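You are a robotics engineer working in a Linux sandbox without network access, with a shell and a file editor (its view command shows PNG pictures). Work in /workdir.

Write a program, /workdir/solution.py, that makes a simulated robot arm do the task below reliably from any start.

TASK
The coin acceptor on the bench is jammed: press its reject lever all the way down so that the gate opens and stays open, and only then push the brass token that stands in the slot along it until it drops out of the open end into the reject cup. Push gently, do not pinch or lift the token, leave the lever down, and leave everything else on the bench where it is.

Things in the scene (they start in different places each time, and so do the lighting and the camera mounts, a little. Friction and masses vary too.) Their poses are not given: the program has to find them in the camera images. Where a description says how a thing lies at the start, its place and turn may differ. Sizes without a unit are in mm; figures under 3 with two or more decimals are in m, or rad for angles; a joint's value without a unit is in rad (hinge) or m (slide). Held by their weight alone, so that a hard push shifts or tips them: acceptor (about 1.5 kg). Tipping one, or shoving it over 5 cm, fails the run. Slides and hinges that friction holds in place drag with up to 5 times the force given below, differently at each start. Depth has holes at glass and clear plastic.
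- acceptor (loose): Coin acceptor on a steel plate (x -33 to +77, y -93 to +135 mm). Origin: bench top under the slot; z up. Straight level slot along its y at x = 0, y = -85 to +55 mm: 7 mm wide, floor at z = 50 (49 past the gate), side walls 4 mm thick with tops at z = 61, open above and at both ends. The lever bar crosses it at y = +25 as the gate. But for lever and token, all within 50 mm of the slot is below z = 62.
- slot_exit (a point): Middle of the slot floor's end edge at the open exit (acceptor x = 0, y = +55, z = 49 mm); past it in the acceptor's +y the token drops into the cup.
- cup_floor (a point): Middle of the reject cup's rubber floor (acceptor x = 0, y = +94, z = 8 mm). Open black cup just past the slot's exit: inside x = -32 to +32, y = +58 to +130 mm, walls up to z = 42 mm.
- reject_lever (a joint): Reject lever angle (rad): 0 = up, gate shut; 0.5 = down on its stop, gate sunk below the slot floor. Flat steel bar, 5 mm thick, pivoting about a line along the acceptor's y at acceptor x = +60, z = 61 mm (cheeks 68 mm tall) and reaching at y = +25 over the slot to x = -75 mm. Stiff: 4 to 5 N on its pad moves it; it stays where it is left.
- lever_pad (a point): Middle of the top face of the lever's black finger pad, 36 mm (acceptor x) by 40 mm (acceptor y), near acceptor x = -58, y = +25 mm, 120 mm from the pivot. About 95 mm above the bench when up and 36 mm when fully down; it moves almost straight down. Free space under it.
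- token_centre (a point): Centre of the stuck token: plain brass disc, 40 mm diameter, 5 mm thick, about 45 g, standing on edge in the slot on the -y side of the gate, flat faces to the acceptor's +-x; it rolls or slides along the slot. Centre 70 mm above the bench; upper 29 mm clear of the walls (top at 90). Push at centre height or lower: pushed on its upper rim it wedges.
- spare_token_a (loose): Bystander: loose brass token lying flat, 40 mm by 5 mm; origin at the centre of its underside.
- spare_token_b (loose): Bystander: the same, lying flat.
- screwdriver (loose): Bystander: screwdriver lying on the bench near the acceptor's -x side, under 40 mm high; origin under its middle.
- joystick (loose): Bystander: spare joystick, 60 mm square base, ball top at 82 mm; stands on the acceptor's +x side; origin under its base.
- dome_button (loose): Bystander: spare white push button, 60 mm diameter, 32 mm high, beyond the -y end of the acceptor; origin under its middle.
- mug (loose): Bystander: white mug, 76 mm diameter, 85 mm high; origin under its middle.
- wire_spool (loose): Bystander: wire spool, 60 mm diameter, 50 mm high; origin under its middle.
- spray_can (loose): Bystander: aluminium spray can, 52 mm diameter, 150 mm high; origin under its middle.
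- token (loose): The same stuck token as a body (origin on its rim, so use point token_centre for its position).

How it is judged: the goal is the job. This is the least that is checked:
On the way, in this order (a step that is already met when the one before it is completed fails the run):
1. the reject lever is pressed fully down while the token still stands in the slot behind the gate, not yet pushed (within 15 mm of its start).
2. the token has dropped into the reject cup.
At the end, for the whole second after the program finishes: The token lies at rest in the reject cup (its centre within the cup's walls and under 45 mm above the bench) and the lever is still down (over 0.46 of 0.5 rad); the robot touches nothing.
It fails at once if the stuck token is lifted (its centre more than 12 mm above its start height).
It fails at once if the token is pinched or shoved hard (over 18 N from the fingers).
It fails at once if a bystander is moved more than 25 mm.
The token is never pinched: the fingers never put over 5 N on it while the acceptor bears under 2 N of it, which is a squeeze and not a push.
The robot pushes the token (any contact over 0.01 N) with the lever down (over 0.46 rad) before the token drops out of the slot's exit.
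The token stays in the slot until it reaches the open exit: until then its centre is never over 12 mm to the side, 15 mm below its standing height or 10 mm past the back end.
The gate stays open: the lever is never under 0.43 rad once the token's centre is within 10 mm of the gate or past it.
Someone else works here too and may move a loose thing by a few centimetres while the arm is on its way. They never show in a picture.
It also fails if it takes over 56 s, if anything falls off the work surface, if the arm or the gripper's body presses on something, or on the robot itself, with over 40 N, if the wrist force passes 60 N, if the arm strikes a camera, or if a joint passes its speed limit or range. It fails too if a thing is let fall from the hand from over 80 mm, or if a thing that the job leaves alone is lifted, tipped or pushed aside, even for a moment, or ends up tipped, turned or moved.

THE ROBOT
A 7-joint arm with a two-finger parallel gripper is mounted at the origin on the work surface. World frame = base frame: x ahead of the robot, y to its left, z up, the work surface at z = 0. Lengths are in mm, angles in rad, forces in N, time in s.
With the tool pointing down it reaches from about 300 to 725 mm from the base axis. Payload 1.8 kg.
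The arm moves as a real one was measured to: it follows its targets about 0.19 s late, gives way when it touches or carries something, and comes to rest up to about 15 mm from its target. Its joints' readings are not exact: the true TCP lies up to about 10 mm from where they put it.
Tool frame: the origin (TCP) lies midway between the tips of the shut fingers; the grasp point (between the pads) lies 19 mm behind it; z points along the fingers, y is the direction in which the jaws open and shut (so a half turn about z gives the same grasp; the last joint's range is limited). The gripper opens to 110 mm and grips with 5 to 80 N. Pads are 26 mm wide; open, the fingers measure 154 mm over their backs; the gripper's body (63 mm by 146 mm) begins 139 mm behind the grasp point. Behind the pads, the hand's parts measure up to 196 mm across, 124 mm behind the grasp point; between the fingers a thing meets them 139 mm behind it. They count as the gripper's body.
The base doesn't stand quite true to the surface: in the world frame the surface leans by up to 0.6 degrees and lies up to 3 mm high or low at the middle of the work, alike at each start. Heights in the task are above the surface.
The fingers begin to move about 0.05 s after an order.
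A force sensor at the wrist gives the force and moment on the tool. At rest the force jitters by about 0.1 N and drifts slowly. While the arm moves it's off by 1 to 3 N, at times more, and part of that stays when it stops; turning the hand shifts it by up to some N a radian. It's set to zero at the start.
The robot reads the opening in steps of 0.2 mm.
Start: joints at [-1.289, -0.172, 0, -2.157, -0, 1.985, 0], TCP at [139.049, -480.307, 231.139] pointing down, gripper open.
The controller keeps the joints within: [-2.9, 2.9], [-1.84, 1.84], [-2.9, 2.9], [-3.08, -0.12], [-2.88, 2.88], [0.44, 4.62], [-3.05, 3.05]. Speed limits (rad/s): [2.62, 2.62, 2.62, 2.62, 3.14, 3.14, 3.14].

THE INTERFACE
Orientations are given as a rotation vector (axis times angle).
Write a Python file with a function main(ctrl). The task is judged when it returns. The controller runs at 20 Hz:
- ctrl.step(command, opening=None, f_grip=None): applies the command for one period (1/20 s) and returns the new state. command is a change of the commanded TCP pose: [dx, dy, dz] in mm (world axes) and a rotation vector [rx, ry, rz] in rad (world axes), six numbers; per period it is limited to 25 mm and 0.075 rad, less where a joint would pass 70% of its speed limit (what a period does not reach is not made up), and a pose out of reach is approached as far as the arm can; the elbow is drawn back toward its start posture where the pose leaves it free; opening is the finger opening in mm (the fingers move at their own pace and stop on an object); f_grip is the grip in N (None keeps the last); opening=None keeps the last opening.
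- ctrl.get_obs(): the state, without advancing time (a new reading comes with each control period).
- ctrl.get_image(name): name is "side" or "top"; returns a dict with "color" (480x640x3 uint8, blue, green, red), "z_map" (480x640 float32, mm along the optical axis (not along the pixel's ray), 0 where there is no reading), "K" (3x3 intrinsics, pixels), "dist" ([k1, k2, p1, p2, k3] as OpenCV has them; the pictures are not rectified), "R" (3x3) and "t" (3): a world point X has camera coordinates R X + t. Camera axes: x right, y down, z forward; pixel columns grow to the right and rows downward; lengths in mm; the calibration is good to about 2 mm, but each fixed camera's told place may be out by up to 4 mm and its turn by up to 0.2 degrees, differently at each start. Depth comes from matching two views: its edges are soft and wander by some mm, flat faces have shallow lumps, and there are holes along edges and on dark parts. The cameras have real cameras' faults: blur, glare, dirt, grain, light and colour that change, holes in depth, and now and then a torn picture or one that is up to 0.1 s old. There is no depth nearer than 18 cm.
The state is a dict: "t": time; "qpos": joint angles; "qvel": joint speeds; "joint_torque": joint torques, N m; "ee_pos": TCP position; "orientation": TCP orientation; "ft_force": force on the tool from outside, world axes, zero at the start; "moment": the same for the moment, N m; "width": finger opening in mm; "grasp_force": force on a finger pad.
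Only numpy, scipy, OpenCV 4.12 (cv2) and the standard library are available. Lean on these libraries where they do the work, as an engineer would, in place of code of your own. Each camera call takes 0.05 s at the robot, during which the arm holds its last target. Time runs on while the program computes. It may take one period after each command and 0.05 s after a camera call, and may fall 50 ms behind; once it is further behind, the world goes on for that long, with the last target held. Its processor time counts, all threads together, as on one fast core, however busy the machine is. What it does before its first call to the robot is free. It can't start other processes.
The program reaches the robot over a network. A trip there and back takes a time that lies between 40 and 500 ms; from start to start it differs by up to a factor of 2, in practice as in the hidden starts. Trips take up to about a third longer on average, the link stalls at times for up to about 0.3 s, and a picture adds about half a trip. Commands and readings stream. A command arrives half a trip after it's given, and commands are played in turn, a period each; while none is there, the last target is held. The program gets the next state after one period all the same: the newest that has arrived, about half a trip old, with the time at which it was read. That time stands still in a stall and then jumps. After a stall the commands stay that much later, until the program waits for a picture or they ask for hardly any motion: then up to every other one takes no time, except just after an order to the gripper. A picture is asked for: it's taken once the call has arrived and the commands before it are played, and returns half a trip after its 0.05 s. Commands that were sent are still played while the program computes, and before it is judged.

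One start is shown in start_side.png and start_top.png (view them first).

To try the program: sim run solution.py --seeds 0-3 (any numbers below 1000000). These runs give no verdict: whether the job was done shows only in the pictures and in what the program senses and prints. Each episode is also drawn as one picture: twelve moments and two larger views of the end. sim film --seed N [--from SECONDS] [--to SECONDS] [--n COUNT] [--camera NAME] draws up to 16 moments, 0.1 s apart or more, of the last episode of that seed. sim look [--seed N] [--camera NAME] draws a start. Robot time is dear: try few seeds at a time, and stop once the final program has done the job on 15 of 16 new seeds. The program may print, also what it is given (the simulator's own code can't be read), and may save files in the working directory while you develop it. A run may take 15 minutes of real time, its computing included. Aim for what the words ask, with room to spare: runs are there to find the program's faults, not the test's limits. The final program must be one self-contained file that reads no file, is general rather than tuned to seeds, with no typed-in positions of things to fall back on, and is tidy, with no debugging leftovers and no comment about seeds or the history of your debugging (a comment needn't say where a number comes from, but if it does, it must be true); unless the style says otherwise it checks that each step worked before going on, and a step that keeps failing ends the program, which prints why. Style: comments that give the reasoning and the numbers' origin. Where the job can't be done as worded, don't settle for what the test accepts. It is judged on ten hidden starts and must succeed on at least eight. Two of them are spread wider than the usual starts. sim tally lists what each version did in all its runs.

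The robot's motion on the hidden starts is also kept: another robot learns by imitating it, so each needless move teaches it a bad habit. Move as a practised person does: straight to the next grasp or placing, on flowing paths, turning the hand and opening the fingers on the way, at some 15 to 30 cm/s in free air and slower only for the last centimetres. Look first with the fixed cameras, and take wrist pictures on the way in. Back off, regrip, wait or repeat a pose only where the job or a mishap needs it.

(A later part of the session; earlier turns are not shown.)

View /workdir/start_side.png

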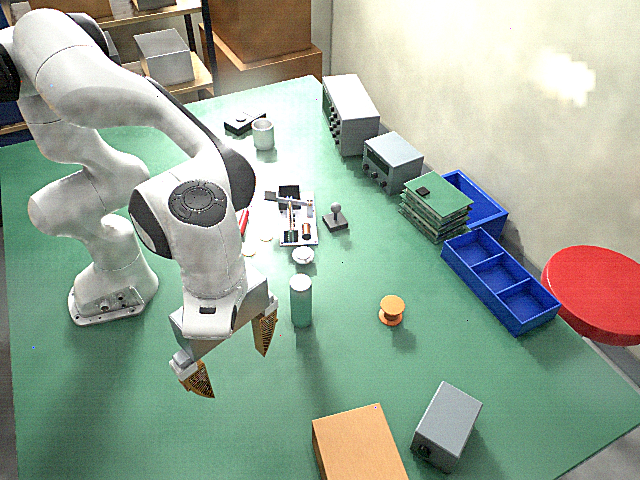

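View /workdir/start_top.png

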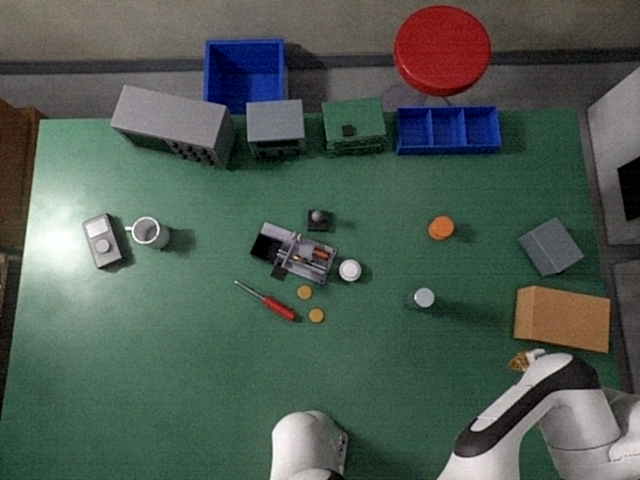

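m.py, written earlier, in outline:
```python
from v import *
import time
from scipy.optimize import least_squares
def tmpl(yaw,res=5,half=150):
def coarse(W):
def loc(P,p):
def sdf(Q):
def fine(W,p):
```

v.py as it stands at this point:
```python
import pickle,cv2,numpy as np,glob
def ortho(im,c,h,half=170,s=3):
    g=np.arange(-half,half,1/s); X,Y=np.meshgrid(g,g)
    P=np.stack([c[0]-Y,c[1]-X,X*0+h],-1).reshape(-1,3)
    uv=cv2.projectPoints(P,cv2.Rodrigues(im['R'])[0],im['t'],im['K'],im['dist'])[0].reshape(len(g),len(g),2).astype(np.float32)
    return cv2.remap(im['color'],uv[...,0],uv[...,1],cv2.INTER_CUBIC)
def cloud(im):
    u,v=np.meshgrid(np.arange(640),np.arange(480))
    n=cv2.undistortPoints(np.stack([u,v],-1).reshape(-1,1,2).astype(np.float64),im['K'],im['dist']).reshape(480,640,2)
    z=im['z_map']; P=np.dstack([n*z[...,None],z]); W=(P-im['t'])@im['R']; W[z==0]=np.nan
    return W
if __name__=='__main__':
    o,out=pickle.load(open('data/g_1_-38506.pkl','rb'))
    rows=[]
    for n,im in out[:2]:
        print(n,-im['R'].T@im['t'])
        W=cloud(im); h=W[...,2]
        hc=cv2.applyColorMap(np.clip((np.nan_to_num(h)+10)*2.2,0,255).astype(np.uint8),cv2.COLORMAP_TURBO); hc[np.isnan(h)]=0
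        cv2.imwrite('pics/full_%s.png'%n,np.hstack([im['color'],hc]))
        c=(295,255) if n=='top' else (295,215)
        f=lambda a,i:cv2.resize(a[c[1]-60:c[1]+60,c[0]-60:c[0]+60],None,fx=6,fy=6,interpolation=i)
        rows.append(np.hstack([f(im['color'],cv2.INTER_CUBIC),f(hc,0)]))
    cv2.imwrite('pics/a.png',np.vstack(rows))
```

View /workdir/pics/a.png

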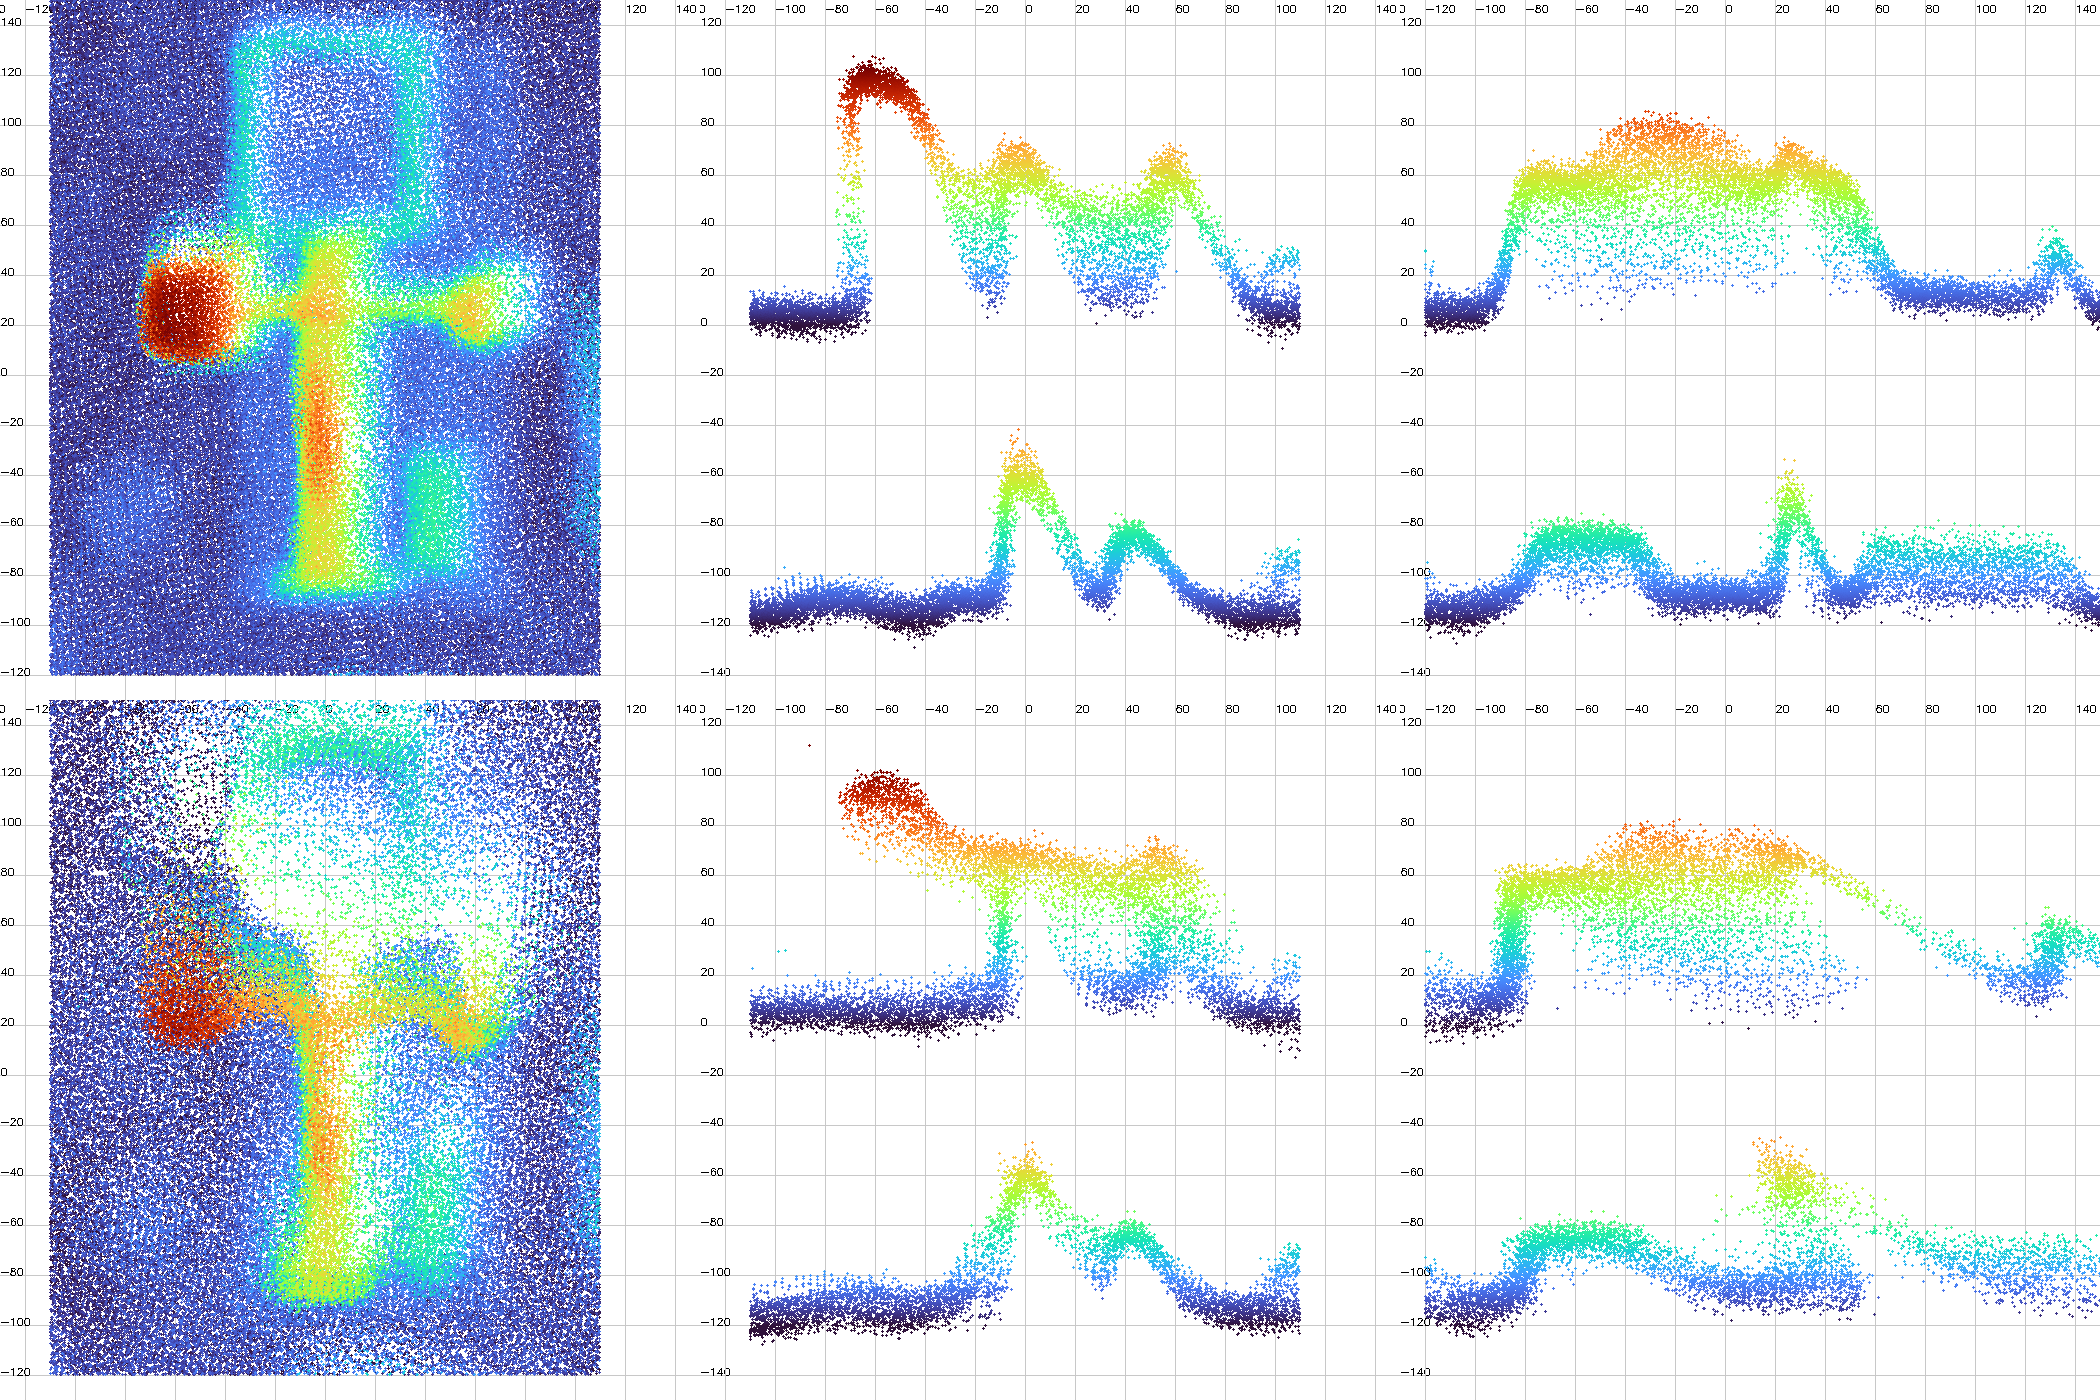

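```bash
cd /workdir; cat > e1.py <<'E'
import numpy as np, pickle
from scipy.spatial.transform import Rotation as Ro, Slerp
def main(ctrl):
    o=ctrl.get_obs(); st=dict(p=o['ee_pos'].copy(),R=Ro.from_rotvec(o['orientation'])); log=[]; ims=[]
    def go(p,R,T,hold=1.0):
        p0,R0=st['p'],st['R']; n=int(T*20); d=(R*R0.inv()).as_rotvec(); p=np.array(p,float)
        for i in range(1,n+int(hold*20)+1):
            u=min(i/n,1); s=u**3*(10-15*u+6*u*u); q=p0+s*(p-p0); Q=Ro.from_rotvec(s*d)*R0
            o=ctrl.step(np.r_[q-st['p'],(Q*st['R'].inv()).as_rotvec()],opening=0,f_grip=20); st['p'],st['R']=q,Q
            log.append((q,Q.as_rotvec(),o))
        print(p,(o['ee_pos']-p).round(1),(Ro.from_rotvec(o['orientation'])*R.inv()).as_rotvec().round(3),o['ft_force'].round(1),o['width'],o['qpos'].round(2))
    def snap():
        for n in('side','top'): ims.append((n,ctrl.get_image(n),ctrl.get_obs()))
    D=lambda yaw,tilt=0:Ro.from_euler('z',yaw)*Ro.from_euler('x',np.pi+tilt)
    go([230,-600,560],D(-1.2)*Ro.from_euler('y',0.8),3); snap()
    go([230,-600,560],D(-1.2)*Ro.from_euler('y',0.8)*Ro.from_euler('z',1.57),2); snap()
    go([400,-350,300],D(0),3,0); 
    go([480,20,170],D(0),2); snap()
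    go([540,-60,170],D(0,.25),1); snap()
    go([540,-60,140],D(0,.25),1); snap()
    go([540,40,140],D(0,.25),2.5); snap()
    pickle.dump((log,ims),open('/workdir/data/e1.pkl','wb'))
E
sim run e1.py --seeds 3; python3 - <<'E'
import pickle,cv2,numpy as np
log,ims=pickle.load(open('data/e1.pkl','rb'))
r=[]
for n,im,o in ims:
    uv=cv2.projectPoints(o['ee_pos'][None],cv2.Rodrigues(im['R'])[0],im['t'],im['K'],im['dist'])[0].ravel()
    h=100 if len(r)<4 else 70
    a=cv2.getRectSubPix(im['color'],(2*h,2*h),tuple(uv)); a=cv2.resize(a,(560,560),interpolation=cv2.INTER_CUBIC); cv2.circle(a,(280,280),3,(0,0,255),-1); r.append(a)
cv2.imwrite('pics/a.png',np.vstack([np.hstack([r[0],r[2],r[4]]),np.hstack([r[6],r[8],r[10]]),np.hstack([r[5],r[7],r[11]])]))
E
```

View /workdir/pics/a.png

```text
seed 3: ran (24.11 s)
  peaks (forces smoothed over 0.04 s; joint_speed as a share of its limit): {'wrist_N': 2.2, 'joint_speed': 0.44}
  printed:
    [ 230. -600.  560.] [-3.5  2.4 -9.4] [ 0.015  0.015 -0.012] [-0.6 -0.  -0.8] 0.494 [-1.23 -0.42  0.02 -1.99  0.    2.36 -0.  ]
    [ 230. -600.  560.] [ 0.2  2.1 -9.1] [0.012 0.017 0.014] [-0.4 -1.1 -0. ] 0.494 [-1.39 -0.42  0.14 -1.99  0.12  2.36  1.47]
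    [ 400. -350.  300.] [ 3.7  4.9 -3.4] [ 0.022 -0.085 -0.171] [-0.1  0.2 -1.1] 0.494 [-0.68 -0.16 -0.07 -1.99  0.06  1.88 -0.59]
    [480.  20. 170.] [-3.7  1.5  1.1] [ 0.019 -0.04  -0.113] [-1.2 -0.3 -0.2] 0.494 [-0.23 -0.24  0.25 -2.38  0.09  2.2   0.08]
    [540. -60. 170.] [-2.8 -3.6 -4.4] [-0.02  -0.023 -0.142] [-0.5  0.1 -0. ] 0.494 [-0.23  0.   -0.01 -2.15  0.28  2.13 -0.25]
    [540. -60. 140.] [-3.6 -2.5 -0.5] [-0.009  0.001 -0.134] [-0.8 -0.3  0.3] 0.494 [-0.24  0.06 -0.01 -2.15  0.29  2.16 -0.28]
    [540.  40. 140.] [ 1.7 -4.8 -5.2] [-0.004 -0.003 -0.106] [-1.  -0.1 -0.1] 0.494 [-0.13  0.03  0.06 -2.2   0.31  2.22 -0.14]
seed 3 drawn, picture: /workdir/pics/film_9_3.png
1 run
```

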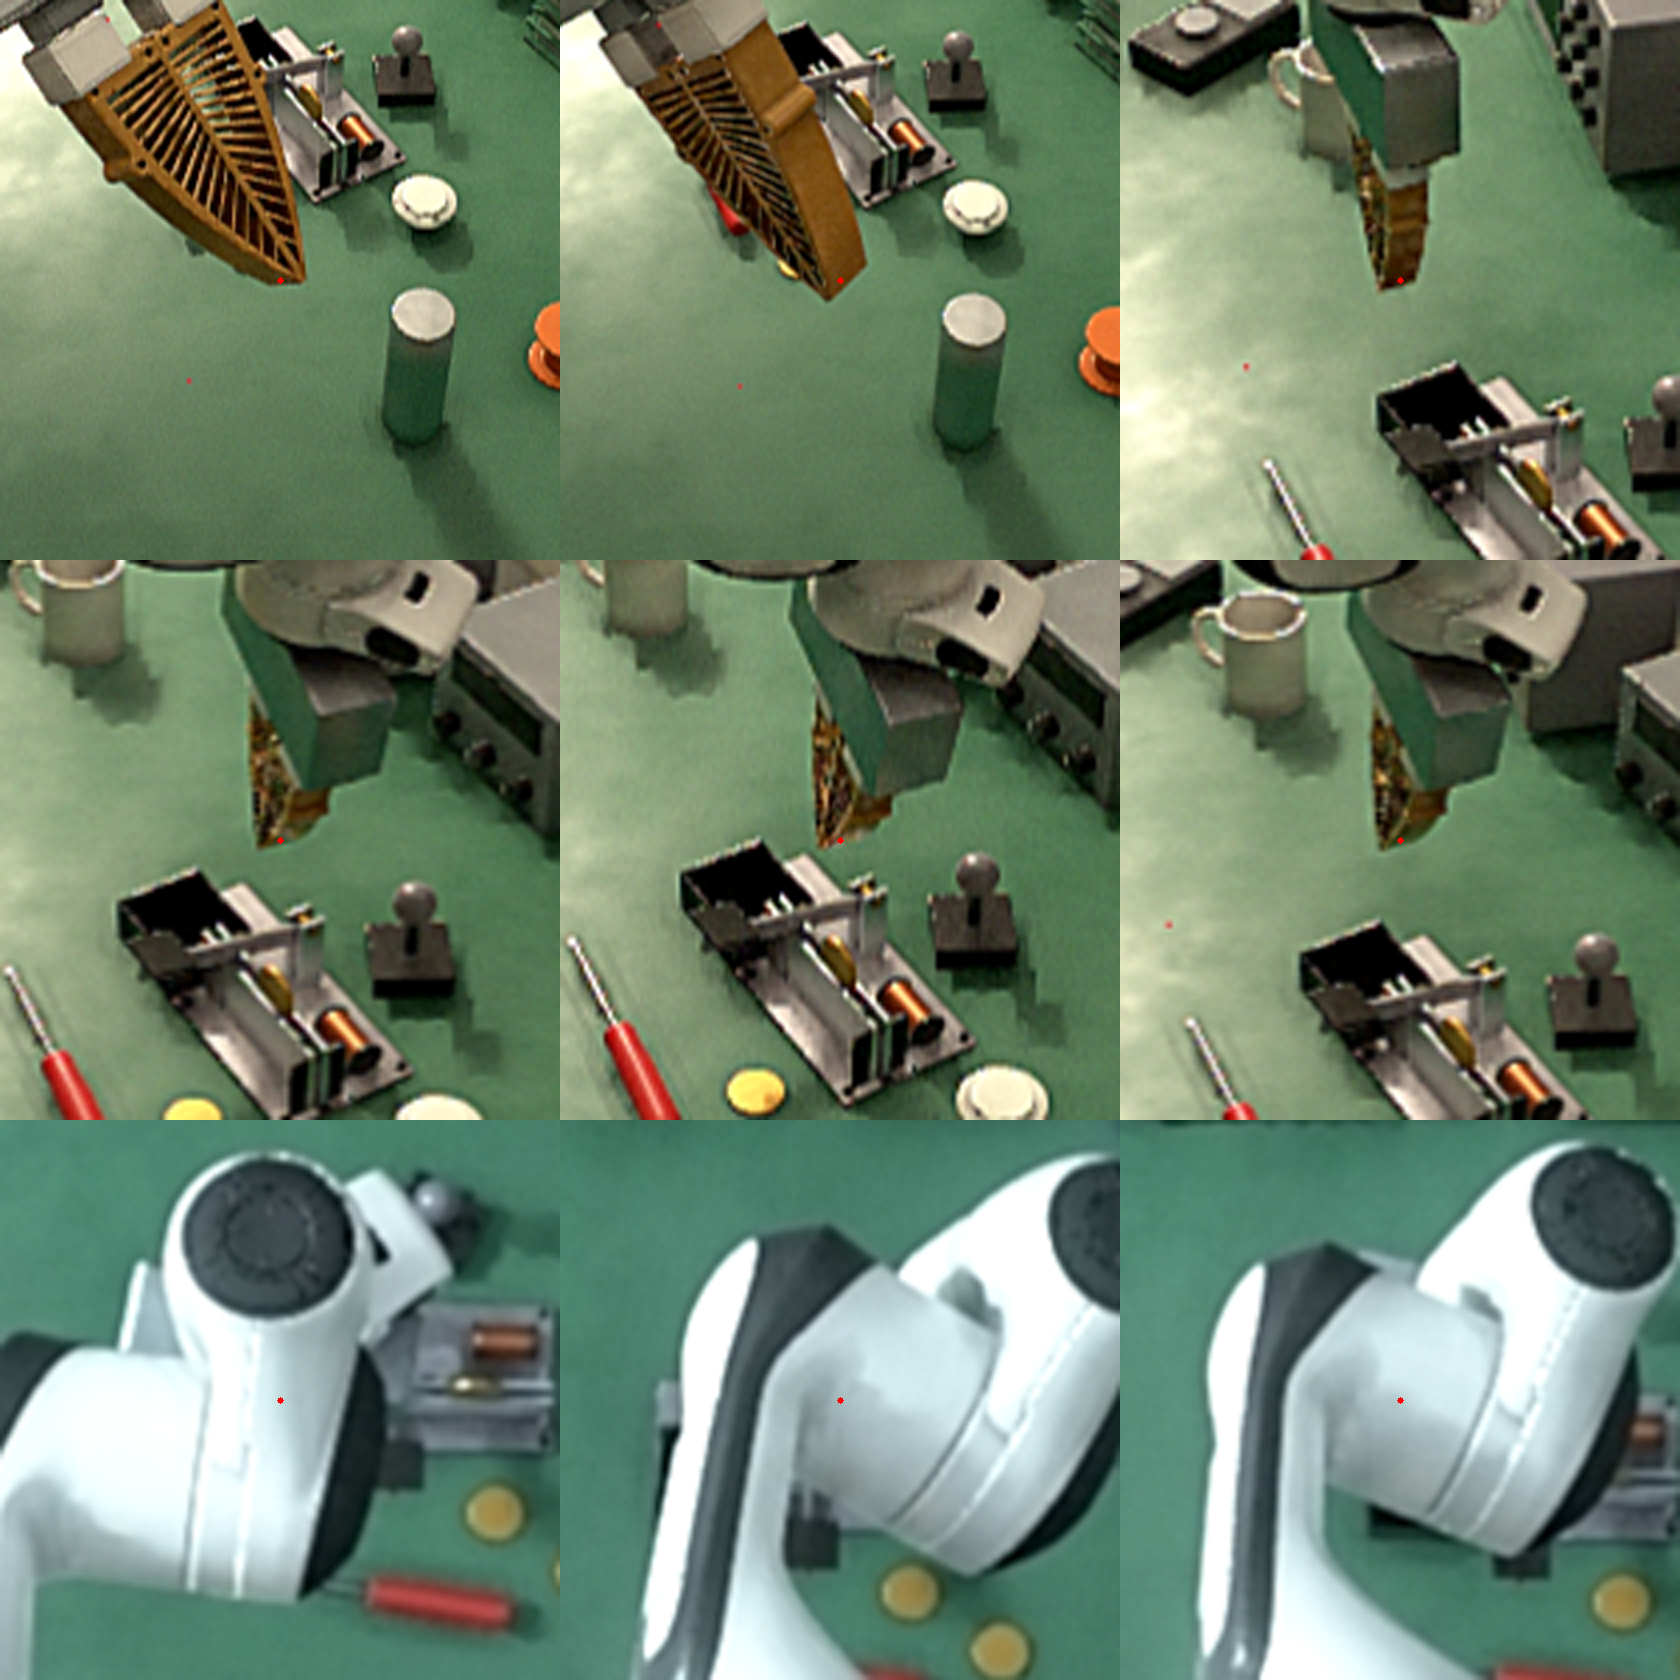

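```bash
cd /workdir; python3 - <<'E'
import pickle,cv2,numpy as np
from scipy.spatial.transform import Rotation as Ro
log,ims=pickle.load(open('data/e1.pkl','rb'))
r=[]
for idx in (0,2):
  n,im,o=ims[idx]; R=Ro.from_rotvec(o['orientation']); c=R.inv().apply(-im['R'].T@im['t']-o['ee_pos']); print(c)
  s=4; y,z=np.meshgrid(np.arange(-100,100,1/s),np.arange(-210,20,1/s))
  P=R.apply(np.stack([y*0+13*np.sign(c[0]),y,z],-1).reshape(-1,3))+o['ee_pos']
  uv=cv2.projectPoints(P,cv2.Rodrigues(im['R'])[0],im['t'],im['K'],im['dist'])[0].reshape(*y.shape,2).astype(np.float32)
  a=cv2.remap(im['color'],uv[...,0],uv[...,1],cv2.INTER_CUBIC)
  for g in range(-200,21,20): cv2.line(a,(0,(g+210)*s),(800,(g+210)*s),(255,255,0)); cv2.putText(a,str(g),(0,(g+210)*s),0,.5,(255,255,255))
  for g in range(-100,100,20): cv2.line(a,((g+100)*s,0),((g+100)*s,920),(255,255,0)); cv2.putText(a,str(g),((g+100)*s,15),0,.5,(255,255,255))
  r.append(a)
cv2.imwrite('pics/a.png',np.hstack(r))
np.set_printoptions(suppress=True,precision=1,linewidth=200)
for q,Q,o in log[240::3]: print('%.2f'%o['t'],q,o['ee_pos'],o['ee_pos']-q,o['ft_force'])
E
```

View /workdir/pics/a.png

```text
[ 500.79766859  267.8157424  -169.25397489]
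[ 277.51076065 -494.81778693 -173.77093673]
12.78 [480.  20. 170.] [474.3  10.5 174.9] [-5.7 -9.5  4.9] [-1.2  0.8 -0.4]
12.93 [480.  20. 170.] [475.7  17.3 171.2] [-4.3 -2.7  1.2] [-0.5  0.8 -0.9]
13.08 [480.  20. 170.] [476.   18.7 170. ] [-4.  -1.3  0. ] [-1.2  0.1 -0.6]
13.23 [480.  20. 170.] [476.2  18.5 170.4] [-3.8 -1.5  0.4] [-1.2 -0.4 -0.5]
13.38 [480.  20. 170.] [476.3  19.1 170.9] [-3.7 -0.9  0.9] [-0.9 -0.4 -0.3]
13.53 [480.  20. 170.] [476.3  20.1 171. ] [-3.7  0.1  1. ] [-0.9 -0.1 -0.7]
13.68 [480.  20. 170.] [476.3  21.2 171.1] [-3.7  1.2  1.1] [-0.9 -0.  -0.1]
14.25 [480.5  19.3 170. ] [476.3  23.3 171. ] [-4.2  3.9  1. ] [-1.1  0.3 -0.5]
14.40 [486.2  11.7 170. ] [476.3  23.3 171. ] [-9.9 11.6  1. ] [-1.1 -0.  -0.5]
14.54 [499.   -5.4 170. ] [476.9  21.8 170.9] [-22.2  27.2   0.9] [-1.6  1.  -0.4]
14.70 [515.6 -27.5 170. ] [479.8   9.9 170.1] [-35.8  37.4   0.1] [-2.3  1.7 -0.1]
14.85 [530.2 -47.  170. ] [490.4  -9.6 170.7] [-39.8  37.3   0.7] [-2.7 -0.4  0.6]
14.93 [538.4 -57.9 170. ] [500.3 -22.3 171.2] [-38.1  35.6   1.2] [-2.2 -0.   0.5]
14.93 [540. -60. 170.] [500.3 -22.3 171.2] [-39.7  37.7   1.2] [-2.2 -0.   0.5]
15.30 [540. -60. 170.] [529.  -63.2 165. ] [-11.   -3.2  -5. ] [-1.1 -1.4 -0.5]
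15.45 [540. -60. 170.] [532.8 -60.5 164.4] [-7.2 -0.5 -5.6] [-1.5  0.2 -0.1]
15.59 [540. -60. 170.] [535.9 -62.1 165.4] [-4.1 -2.1 -4.6] [-1.2 -0.3 -0.3]
15.75 [540. -60. 170.] [537.2 -63.7 165.6] [-2.8 -3.7 -4.4] [-0.5 -0.1 -0.1]
15.90 [540. -60. 170.] [537.2 -63.7 165.6] [-2.8 -3.7 -4.4] [-1.1  0.1 -0.1]
16.04 [540. -60. 170.] [537.2 -63.6 165.6] [-2.8 -3.6 -4.4] [-0.9 -0.2  0.2]
16.56 [540. -60. 170.] [537.2 -63.6 165.6] [-2.8 -3.6 -4.4] [-1.1 -0.  -0. ]
16.72 [540.  -60.  168.3] [537.2 -63.6 165.6] [-2.8 -3.6 -2.7] [-0.7 -0.1 -0. ]
16.87 [540.  -60.  162.9] [537.2 -63.6 165.6] [-2.8 -3.6  2.6] [-0.9  0.  -0.2]
17.02 [540. -60. 155.] [536.9 -63.3 164.5] [-3.1 -3.3  9.5] [-0.8  0.2  0.6]
17.17 [540.  -60.  147.1] [536.  -62.5 160.9] [-4.  -2.5 13.8] [-0.6  0.4 -0.5]
17.32 [540.  -60.  141.7] [534.4 -61.5 154.6] [-5.6 -1.5 12.9] [-1.1 -0.2 -0.5]
17.47 [540. -60. 140.] [535.1 -61.6 147.6] [-4.9 -1.6  7.6] [-0.9 -0.3 -0.6]
17.62 [540. -60. 140.] [536. -62. 142.] [-4. -2.  2.] [-1.   0.2 -0.1]
17.77 [540. -60. 140.] [536.3 -62.2 139.6] [-3.7 -2.2 -0.4] [-0.6  0.3 -0.1]
17.92 [540. -60. 140.] [536.3 -62.2 139.5] [-3.7 -2.2 -0.5] [-0.9  0.4  0.1]
18.07 [540. -60. 140.] [536.4 -62.2 139.5] [-3.6 -2.2 -0.5] [-1.  -0.2  0.4]
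18.22 [540. -60. 140.] [536.4 -62.4 139.5] [-3.6 -2.4 -0.5] [-0.6 -0.1  0.2]
18.37 [540. -60. 140.] [536.4 -62.5 139.5] [-3.6 -2.5 -0.5] [-0.9  0.1  0.2]
18.52 [540. -60. 140.] [536.4 -62.5 139.5] [-3.6 -2.5 -0.5] [-0.8 -0.3  0.3]
19.04 [540.  -59.8 140. ] [536.3 -62.7 139.5] [-3.7 -2.9 -0.5] [-0.8 -0.   0.1]
19.19 [540.  -58.6 140. ] [536.3 -62.7 139.5] [-3.7 -4.1 -0.5] [-0.9  0.2 -0.1]
19.34 [540.  -55.6 140. ] [536.4 -62.6 139.5] [-3.6 -6.9 -0.5] [-0.7 -0.3  0.2]
19.49 [540.  -50.7 140. ] [536.6 -61.4 139.6] [ -3.4 -10.7  -0.4] [-1.  -0.5 -0.1]
19.63 [540.  -43.7 140. ] [537.2 -58.8 139.6] [ -2.8 -15.1  -0.4] [-0.7 -0.3  0. ]
19.79 [540.  -34.9 140. ] [537.9 -54.2 139.2] [ -2.1 -19.3  -0.8] [-0.5 -0.9  0.1]
19.94 [540.  -24.7 140. ] [538.6 -48.2 138.2] [ -1.4 -23.4  -1.8] [-1.7 -0.4  0.3]
20.09 [540.  -13.7 140. ] [539.4 -40.3 136.9] [ -0.6 -26.5  -3.1] [-1.2 -0.6 -0.5]
20.24 [540.   -2.5 140. ] [540.5 -30.1 135.7] [  0.5 -27.5  -4.3] [-1.2 -0.4 -0.6]
20.39 [540.    8.3 140. ] [541.5 -18.4 134.7] [  1.5 -26.7  -5.3] [-1.4 -0.9 -0.6]
20.54 [540.  18. 140.] [542.   -6.8 134.5] [  2.  -24.8  -5.5] [-0.3 -0.4  0.3]
20.69 [540.   26.2 140. ] [542.1   4.  134.7] [  2.1 -22.2  -5.3] [-1.7 -0.6 -0.3]
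20.82 [540.   32.6 140. ] [542.   12.7 134.8] [  2.  -19.9  -5.2] [-1.3 -0.  -0.5]
20.99 [540.   36.8 140. ] [541.9  21.6 134.9] [  1.9 -15.2  -5.1] [-1.3  0.3 -0.1]
21.14 [540.   39.1 140. ] [541.8  27.6 134.9] [  1.8 -11.6  -5.1] [-0.8  0.3  0.1]
21.29 [540.   39.9 140. ] [541.7  31.4 134.9] [ 1.7 -8.5 -5.1] [-1.3 -0.2  0.2]
21.44 [540.  40. 140.] [541.6  33.5 134.9] [ 1.6 -6.5 -5.1] [-1. -0.  0.]
21.57 [540.  40. 140.] [541.6  34.3 134.8] [ 1.6 -5.7 -5.2] [-1.1  0.1 -0.1]
21.73 [540.  40. 140.] [541.6  34.7 134.8] [ 1.6 -5.3 -5.2] [-0.8 -0.2  0. ]
21.89 [540.  40. 140.] [541.7  35.  134.8] [ 1.7 -5.  -5.2] [-0.7 -0.3 -0.1]
22.04 [540.  40. 140.] [541.7  35.3 134.8] [ 1.7 -4.7 -5.2] [-0.6 -0.  -0.1]
22.19 [540.  40. 140.] [541.7  35.3 134.8] [ 1.7 -4.7 -5.2] [-1.1 -0.   0. ]
22.34 [540.  40. 140.] [541.7  35.2 134.8] [ 1.7 -4.8 -5.2] [-1.   0.2  0. ]
```

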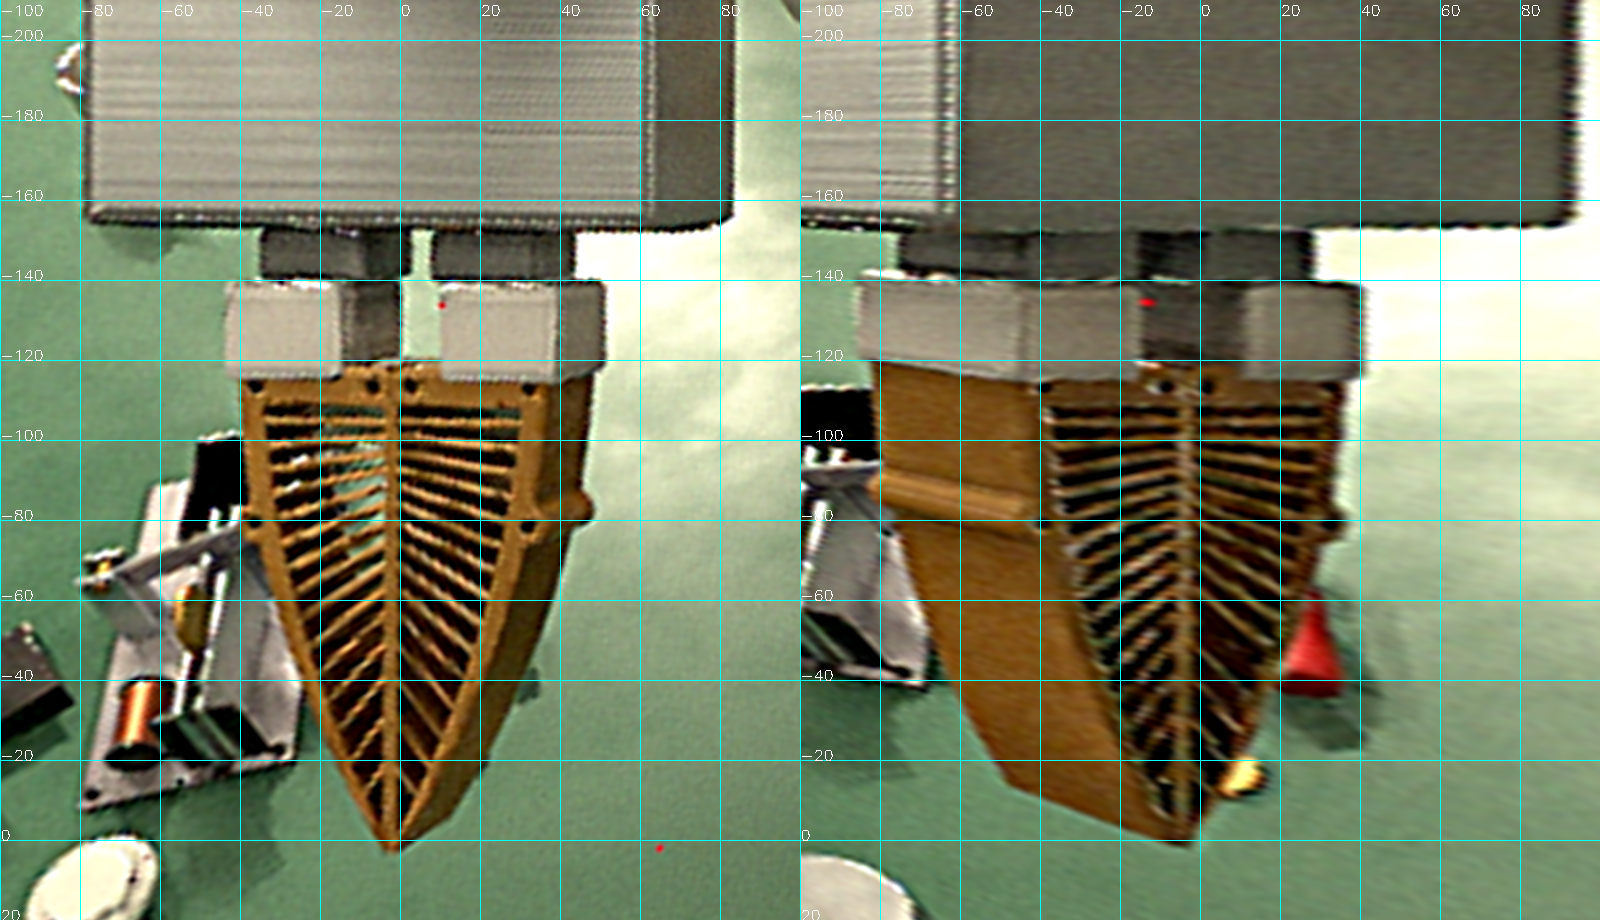

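```bash
cd /workdir; cat > r.py <<'E'
import pickle,glob,time,cv2,numpy as np,itertools
from scipy.spatial import ConvexHull
from scipy.spatial.transform import Rotation as Ro
from scipy.optimize import least_squares
import m
from v import cloud
class Solid:
    def __init__(s,v):
        s.v=np.array(v,float); s.pl=np.unique(ConvexHull(s.v).equations.round(5),axis=0).astype(np.float32)
def box(x,y,z): return np.array(list(itertools.product(x,y,z)),float)
def lever(v,a):
    p=np.array([60,0,61]); return Ro.from_euler('y',a).apply(v-p)+p
G0=dict(plate=4,wx=7.5,bx=20,by0=-85,by1=-79,bz=50,cx=8,cy=8,sx=42,sr=12,sz=20,sy0=-75,sy1=-35,bar0=-8,bar1=5,up=.25,padx=118,padz=5,cw=3,sig=1.6)
def parts(g,ty=None):
    a=np.arange(8)*np.pi/4+np.pi/8
    P=[box((-33,77),(-93,135),(0,g['plate'])),box((-g['wx'],g['wx']),(-85,55),(0,61)),
    box((-32-g['cw'],-32),(55,133),(0,42)),box((32,32+g['cw']),(55,133),(0,42)),box((-32,32),(130,130+g['cw']),(0,42)),box((-32,32),(58-g['cw'],58),(0,42)),box((-32,32),(58,130),(0,8)),
    box((-g['bx'],g['bx']),(g['by0'],g['by1']),(0,g['bz'])),box((60-g['cx'],60+g['cx']),(25-g['cy'],25+g['cy']),(0,68)),
    [(g['sx']+g['sr']*np.cos(t),y,g['sz']+g['sr']*np.sin(t)) for t in a for y in (g['sy0'],g['sy1'])],
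    lever(box((-75,60),(22.5,27.5),(61+g['bar0'],61+g['bar1'])),g['up']),lever(box((60-g['padx']-18,60-g['padx']+18),(5,45),(56+g['padz'],61+g['padz'])),g['up'])]
    if ty is not None: P.append([(x,ty+21*np.cos(t),70+21*np.sin(t)) for t in a for x in(-2.5,2.5)])
    return [Solid(p) for p in P]
SS=2
class View:
    def __init__(s,im,c,half=62):
        s.im=im; uv=s.proj(np.array([c]))[0].round().astype(int); s.o=uv-half; n=2*half
        s.z=im['z_map'][s.o[1]:s.o[1]+n,s.o[0]:s.o[0]+n]; s.col=im['color'][s.o[1]:s.o[1]+n,s.o[0]:s.o[0]+n]
        g=(np.arange(n*SS)+.5)/SS-.5; u,v=np.meshgrid(g+s.o[0],g+s.o[1])
        r=cv2.undistortPoints(np.stack([u,v],-1).reshape(-1,1,2),im['K'],im['dist']).reshape(n*SS,n*SS,2)
        s.d=(np.dstack([r,np.ones(u.shape)])@im['R']).astype(np.float32); s.c=-im['R'].T@im['t']
    def proj(s,P): im=s.im; return cv2.projectPoints(np.array(P,float),cv2.Rodrigues(im['R'])[0],im['t'],im['K'],im['dist'])[0][:,0]
    def render(s,S,p,sig):
        R=Ro.from_euler('z',p[3]).as_matrix(); z=((p[2]-s.c[2])/s.d[...,2]).astype(np.float32)
        for so in S:
            uv=(s.proj(so.v@R.T+p[:3])-s.o+.5)*SS; a=np.maximum(uv.min(0).astype(int)-1,0); b=uv.max(0).astype(int)+2
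            d=s.d[a[1]:b[1],a[0]:b[0]]; n=(so.pl[:,:3]@R.T).astype(np.float32); num=-(n@(s.c-p[:3])+so.pl[:,3]).astype(np.float32)
            den=n@d.reshape(-1,3).T; t=num[:,None]/den
            near=np.where(den<0,t,0).max(0); far=np.where(den>0,t,1e9).min(0)
            zz=z[a[1]:b[1],a[0]:b[0]]; np.minimum(zz,np.where(near<far,near,1e9).reshape(zz.shape),out=zz)
        return cv2.GaussianBlur(cv2.resize(z,s.z.shape[::-1],interpolation=cv2.INTER_AREA),(0,0),sig)
def fit(V,S,p,sig,it=6):
    p=np.array(p,float); m0=V.render([],p,sig)-V.render(S,p,sig)>2; mask=cv2.dilate(m0.astype(np.uint8),np.ones((7,7)))>0; mask&=V.z>0
    for i in range(it):
        z=V.render(S,p,sig)[mask]; r=V.z[mask]-z
        J=np.stack([(V.render(S,p+e,sig)[mask]-V.render(S,p-e,sig)[mask])/2/e.sum() for e in np.diag([1,1,1,.012])],1)
        w=1/(1+(r/8)**2); p+=np.linalg.solve(J.T@(J*w[:,None]),J.T@(w*r))
    return p,mask
if __name__=='__main__':
  np.set_printoptions(suppress=True,precision=3,linewidth=200)
  g=dict(G0); items=[]
  for f in sorted(glob.glob('data/[gh]*.pkl')):
    o,out=pickle.load(open(f,'rb')); e,x,y,yaw=m.coarse(cloud(out[0][1])); p0=np.array([x,y,0,yaw]); Vs=[View(im,(x,y+20,40)) for n,im in out[:4]]
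    p,mask=fit(Vs[0],parts(g,-25),p0,1.6); tys=np.arange(-66,6,2.)
    ty=tys[np.argmin([np.log1p(((Vs[0].z-Vs[0].render(parts(g,t),p,1.6))[mask]/8)**2).sum() for t in tys])]
    for V in Vs: items.append([V,ty,p0,None,f])
  keys=list(g)
  for rnd in range(4):
    for it in items: it[2],it[3]=fit(it[0],parts(g,it[1]),it[2],g['sig'],4)
    def res(g):
        return np.concatenate([(V.z-V.render(parts(g,ty),p,g['sig']))[mk] for V,ty,p,mk,f in items])
    r=res(g); st=[.01 if k=='up' else .1 if k=='sig' else .7 for k in keys]
    J=np.stack([(res({**g,k:g[k]+h})-res({**g,k:g[k]-h}))/2 for k,h in zip(keys,st)],1); w=1/(1+(r/8)**2)
    d=-np.linalg.solve(J.T@(J*w[:,None])+50*np.eye(len(keys)),J.T@(w*r))
    for k,h,x in zip(keys,st,d): g[k]=round(float(g[k]+h*x),3)
    print(np.median(abs(r)),r.std(),g)
  T=[]
  for V,ty,p,mk,f in items:
    print(f,ty,p); r=np.where(V.z>0,V.z-V.render(parts(g,ty),p,g['sig']),0); T.append(cv2.resize(cv2.applyColorMap(np.clip(128-r*5,0,255).astype(np.uint8),cv2.COLORMAP_JET),None,fx=3,fy=3,interpolation=0))
  cv2.imwrite('pics/a.png',np.vstack([np.hstack(T[i:i+4]) for i in range(0,16,4)]))
  pickle.dump(g,open('g.pkl','wb'))
E
time python3 r.py
```

View /workdir/pics/a.png

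```text
4.104492 52.051956 {'plate': 5.049, 'wx': 7.362, 'bx': 20.501, 'by0': -84.053, 'by1': -78.292, 'bz': 50.807, 'cx': 7.45, 'cy': 9.416, 'sx': 42.868, 'sr': 11.649, 'sz': 20.734, 'sy0': -77.006, 'sy1': -32.836, 'bar0': -9.321, 'bar1': 3.196, 'up': 0.24, 'padx': 118.904, 'padz': 4.618, 'cw': 2.946, 'sig': 1.73}
3.828003 57.06888 {'plate': 5.606, 'wx': 7.242, 'bx': 20.743, 'by0': -83.283, 'by1': -77.882, 'bz': 52.203, 'cx': 7.187, 'cy': 10.434, 'sx': 43.364, 'sr': 11.661, 'sz': 21.168, 'sy0': -77.708, 'sy1': -31.271, 'bar0': -10.884, 'bar1': 2.324, 'up': 0.234, 'padx': 119.495, 'padz': 4.826, 'cw': 3.009, 'sig': 1.769}
3.727295 56.606167 {'plate': 5.935, 'wx': 7.2, 'bx': 20.857, 'by0': -83.016, 'by1': -77.48, 'bz': 52.948, 'cx': 6.985, 'cy': 11.141, 'sx': 43.535, 'sr': 11.631, 'sz': 21.821, 'sy0': -78.051, 'sy1': -30.729, 'bar0': -12.274, 'bar1': 1.751, 'up': 0.229, 'padx': 119.796, 'padz': 5.0, 'cw': 3.087, 'sig': 1.778}
3.6728516 56.597736 {'plate': 6.187, 'wx': 7.218, 'bx': 21.072, 'by0': -83.025, 'by1': -77.681, 'bz': 53.619, 'cx': 6.898, 'cy': 11.54, 'sx': 43.611, 'sr': 11.575, 'sz': 22.278, 'sy0': -78.264, 'sy1': -30.635, 'bar0': -13.398, 'bar1': 1.233, 'up': 0.228, 'padx': 120.013, 'padz': 4.812, 'cw': 3.163, 'sig': 1.775}
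data/g_0_-16950.pkl -32.0 [511.136 177.397  -3.028   0.414]
data/g_0_-16950.pkl -32.0 [515.974 171.038  -5.603   0.414]
data/g_0_-16950.pkl -32.0 [511.045 177.678  -2.722   0.414]
data/g_0_-16950.pkl -32.0 [515.814 170.834  -5.524   0.406]
data/g_1_-38506.pkl -14.0 [550.37  -41.623   0.561  -0.422]
data/g_1_-38506.pkl -14.0 [544.442 -47.491   3.428  -0.443]
data/g_1_-38506.pkl -14.0 [551.265 -41.46    0.278  -0.423]
data/g_1_-38506.pkl -14.0 [543.703 -47.168   3.079  -0.431]
data/h_1806.pkl -16.0 [556.986  -7.602  -1.386  -0.354]
data/h_1806.pkl -16.0 [553.961  -6.545   0.591  -0.341]
data/h_1806.pkl -16.0 [557.405  -6.867  -2.621  -0.369]
data/h_1806.pkl -16.0 [554.121  -5.797   0.418  -0.325]
data/h_5076.pkl -32.0 [529.727  14.343   5.994  -0.177]
data/h_5076.pkl -32.0 [532.428  10.224   2.832  -0.179]
data/h_5076.pkl -32.0 [530.715  13.673   6.367  -0.18 ]
data/h_5076.pkl -32.0 [531.406  10.834   3.708  -0.189]
data/h_64668.pkl -8.0 [527.984  46.037  -1.601  -0.086]
data/h_64668.pkl -8.0 [532.993  50.011  -2.311  -0.092]
data/h_64668.pkl -8.0 [527.656  46.343  -1.681  -0.105]
data/h_64668.pkl -8.0 [532.038  49.841  -2.874  -0.104]
data/h_69675.pkl -30.0 [513.245 -74.682   3.465   0.074]
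data/h_69675.pkl -30.0 [513.673 -73.405  -6.419   0.089]
data/h_69675.pkl -30.0 [512.78  -76.135   3.433   0.077]
data/h_69675.pkl -30.0 [511.183 -71.629  -5.787   0.071]
data/h_76727.pkl -38.0 [534.792  37.58   -5.597  -0.37 ]
data/h_76727.pkl -38.0 [533.411  37.395   0.493  -0.348]
data/h_76727.pkl -38.0 [534.97   36.827  -5.506  -0.384]
data/h_76727.pkl -38.0 [533.317  36.752   0.911  -0.35 ]
data/h_80052.pkl -10.0 [558.668 122.049   0.743  -0.231]
data/h_80052.pkl -10.0 [558.148 125.5    -0.856  -0.236]
data/h_80052.pkl -10.0 [556.773 120.841   1.955  -0.242]
data/h_80052.pkl -10.0 [558.289 125.644   0.262  -0.227]

real	1m43.930s
user	1m44.381s
sys	0m1.372s
```

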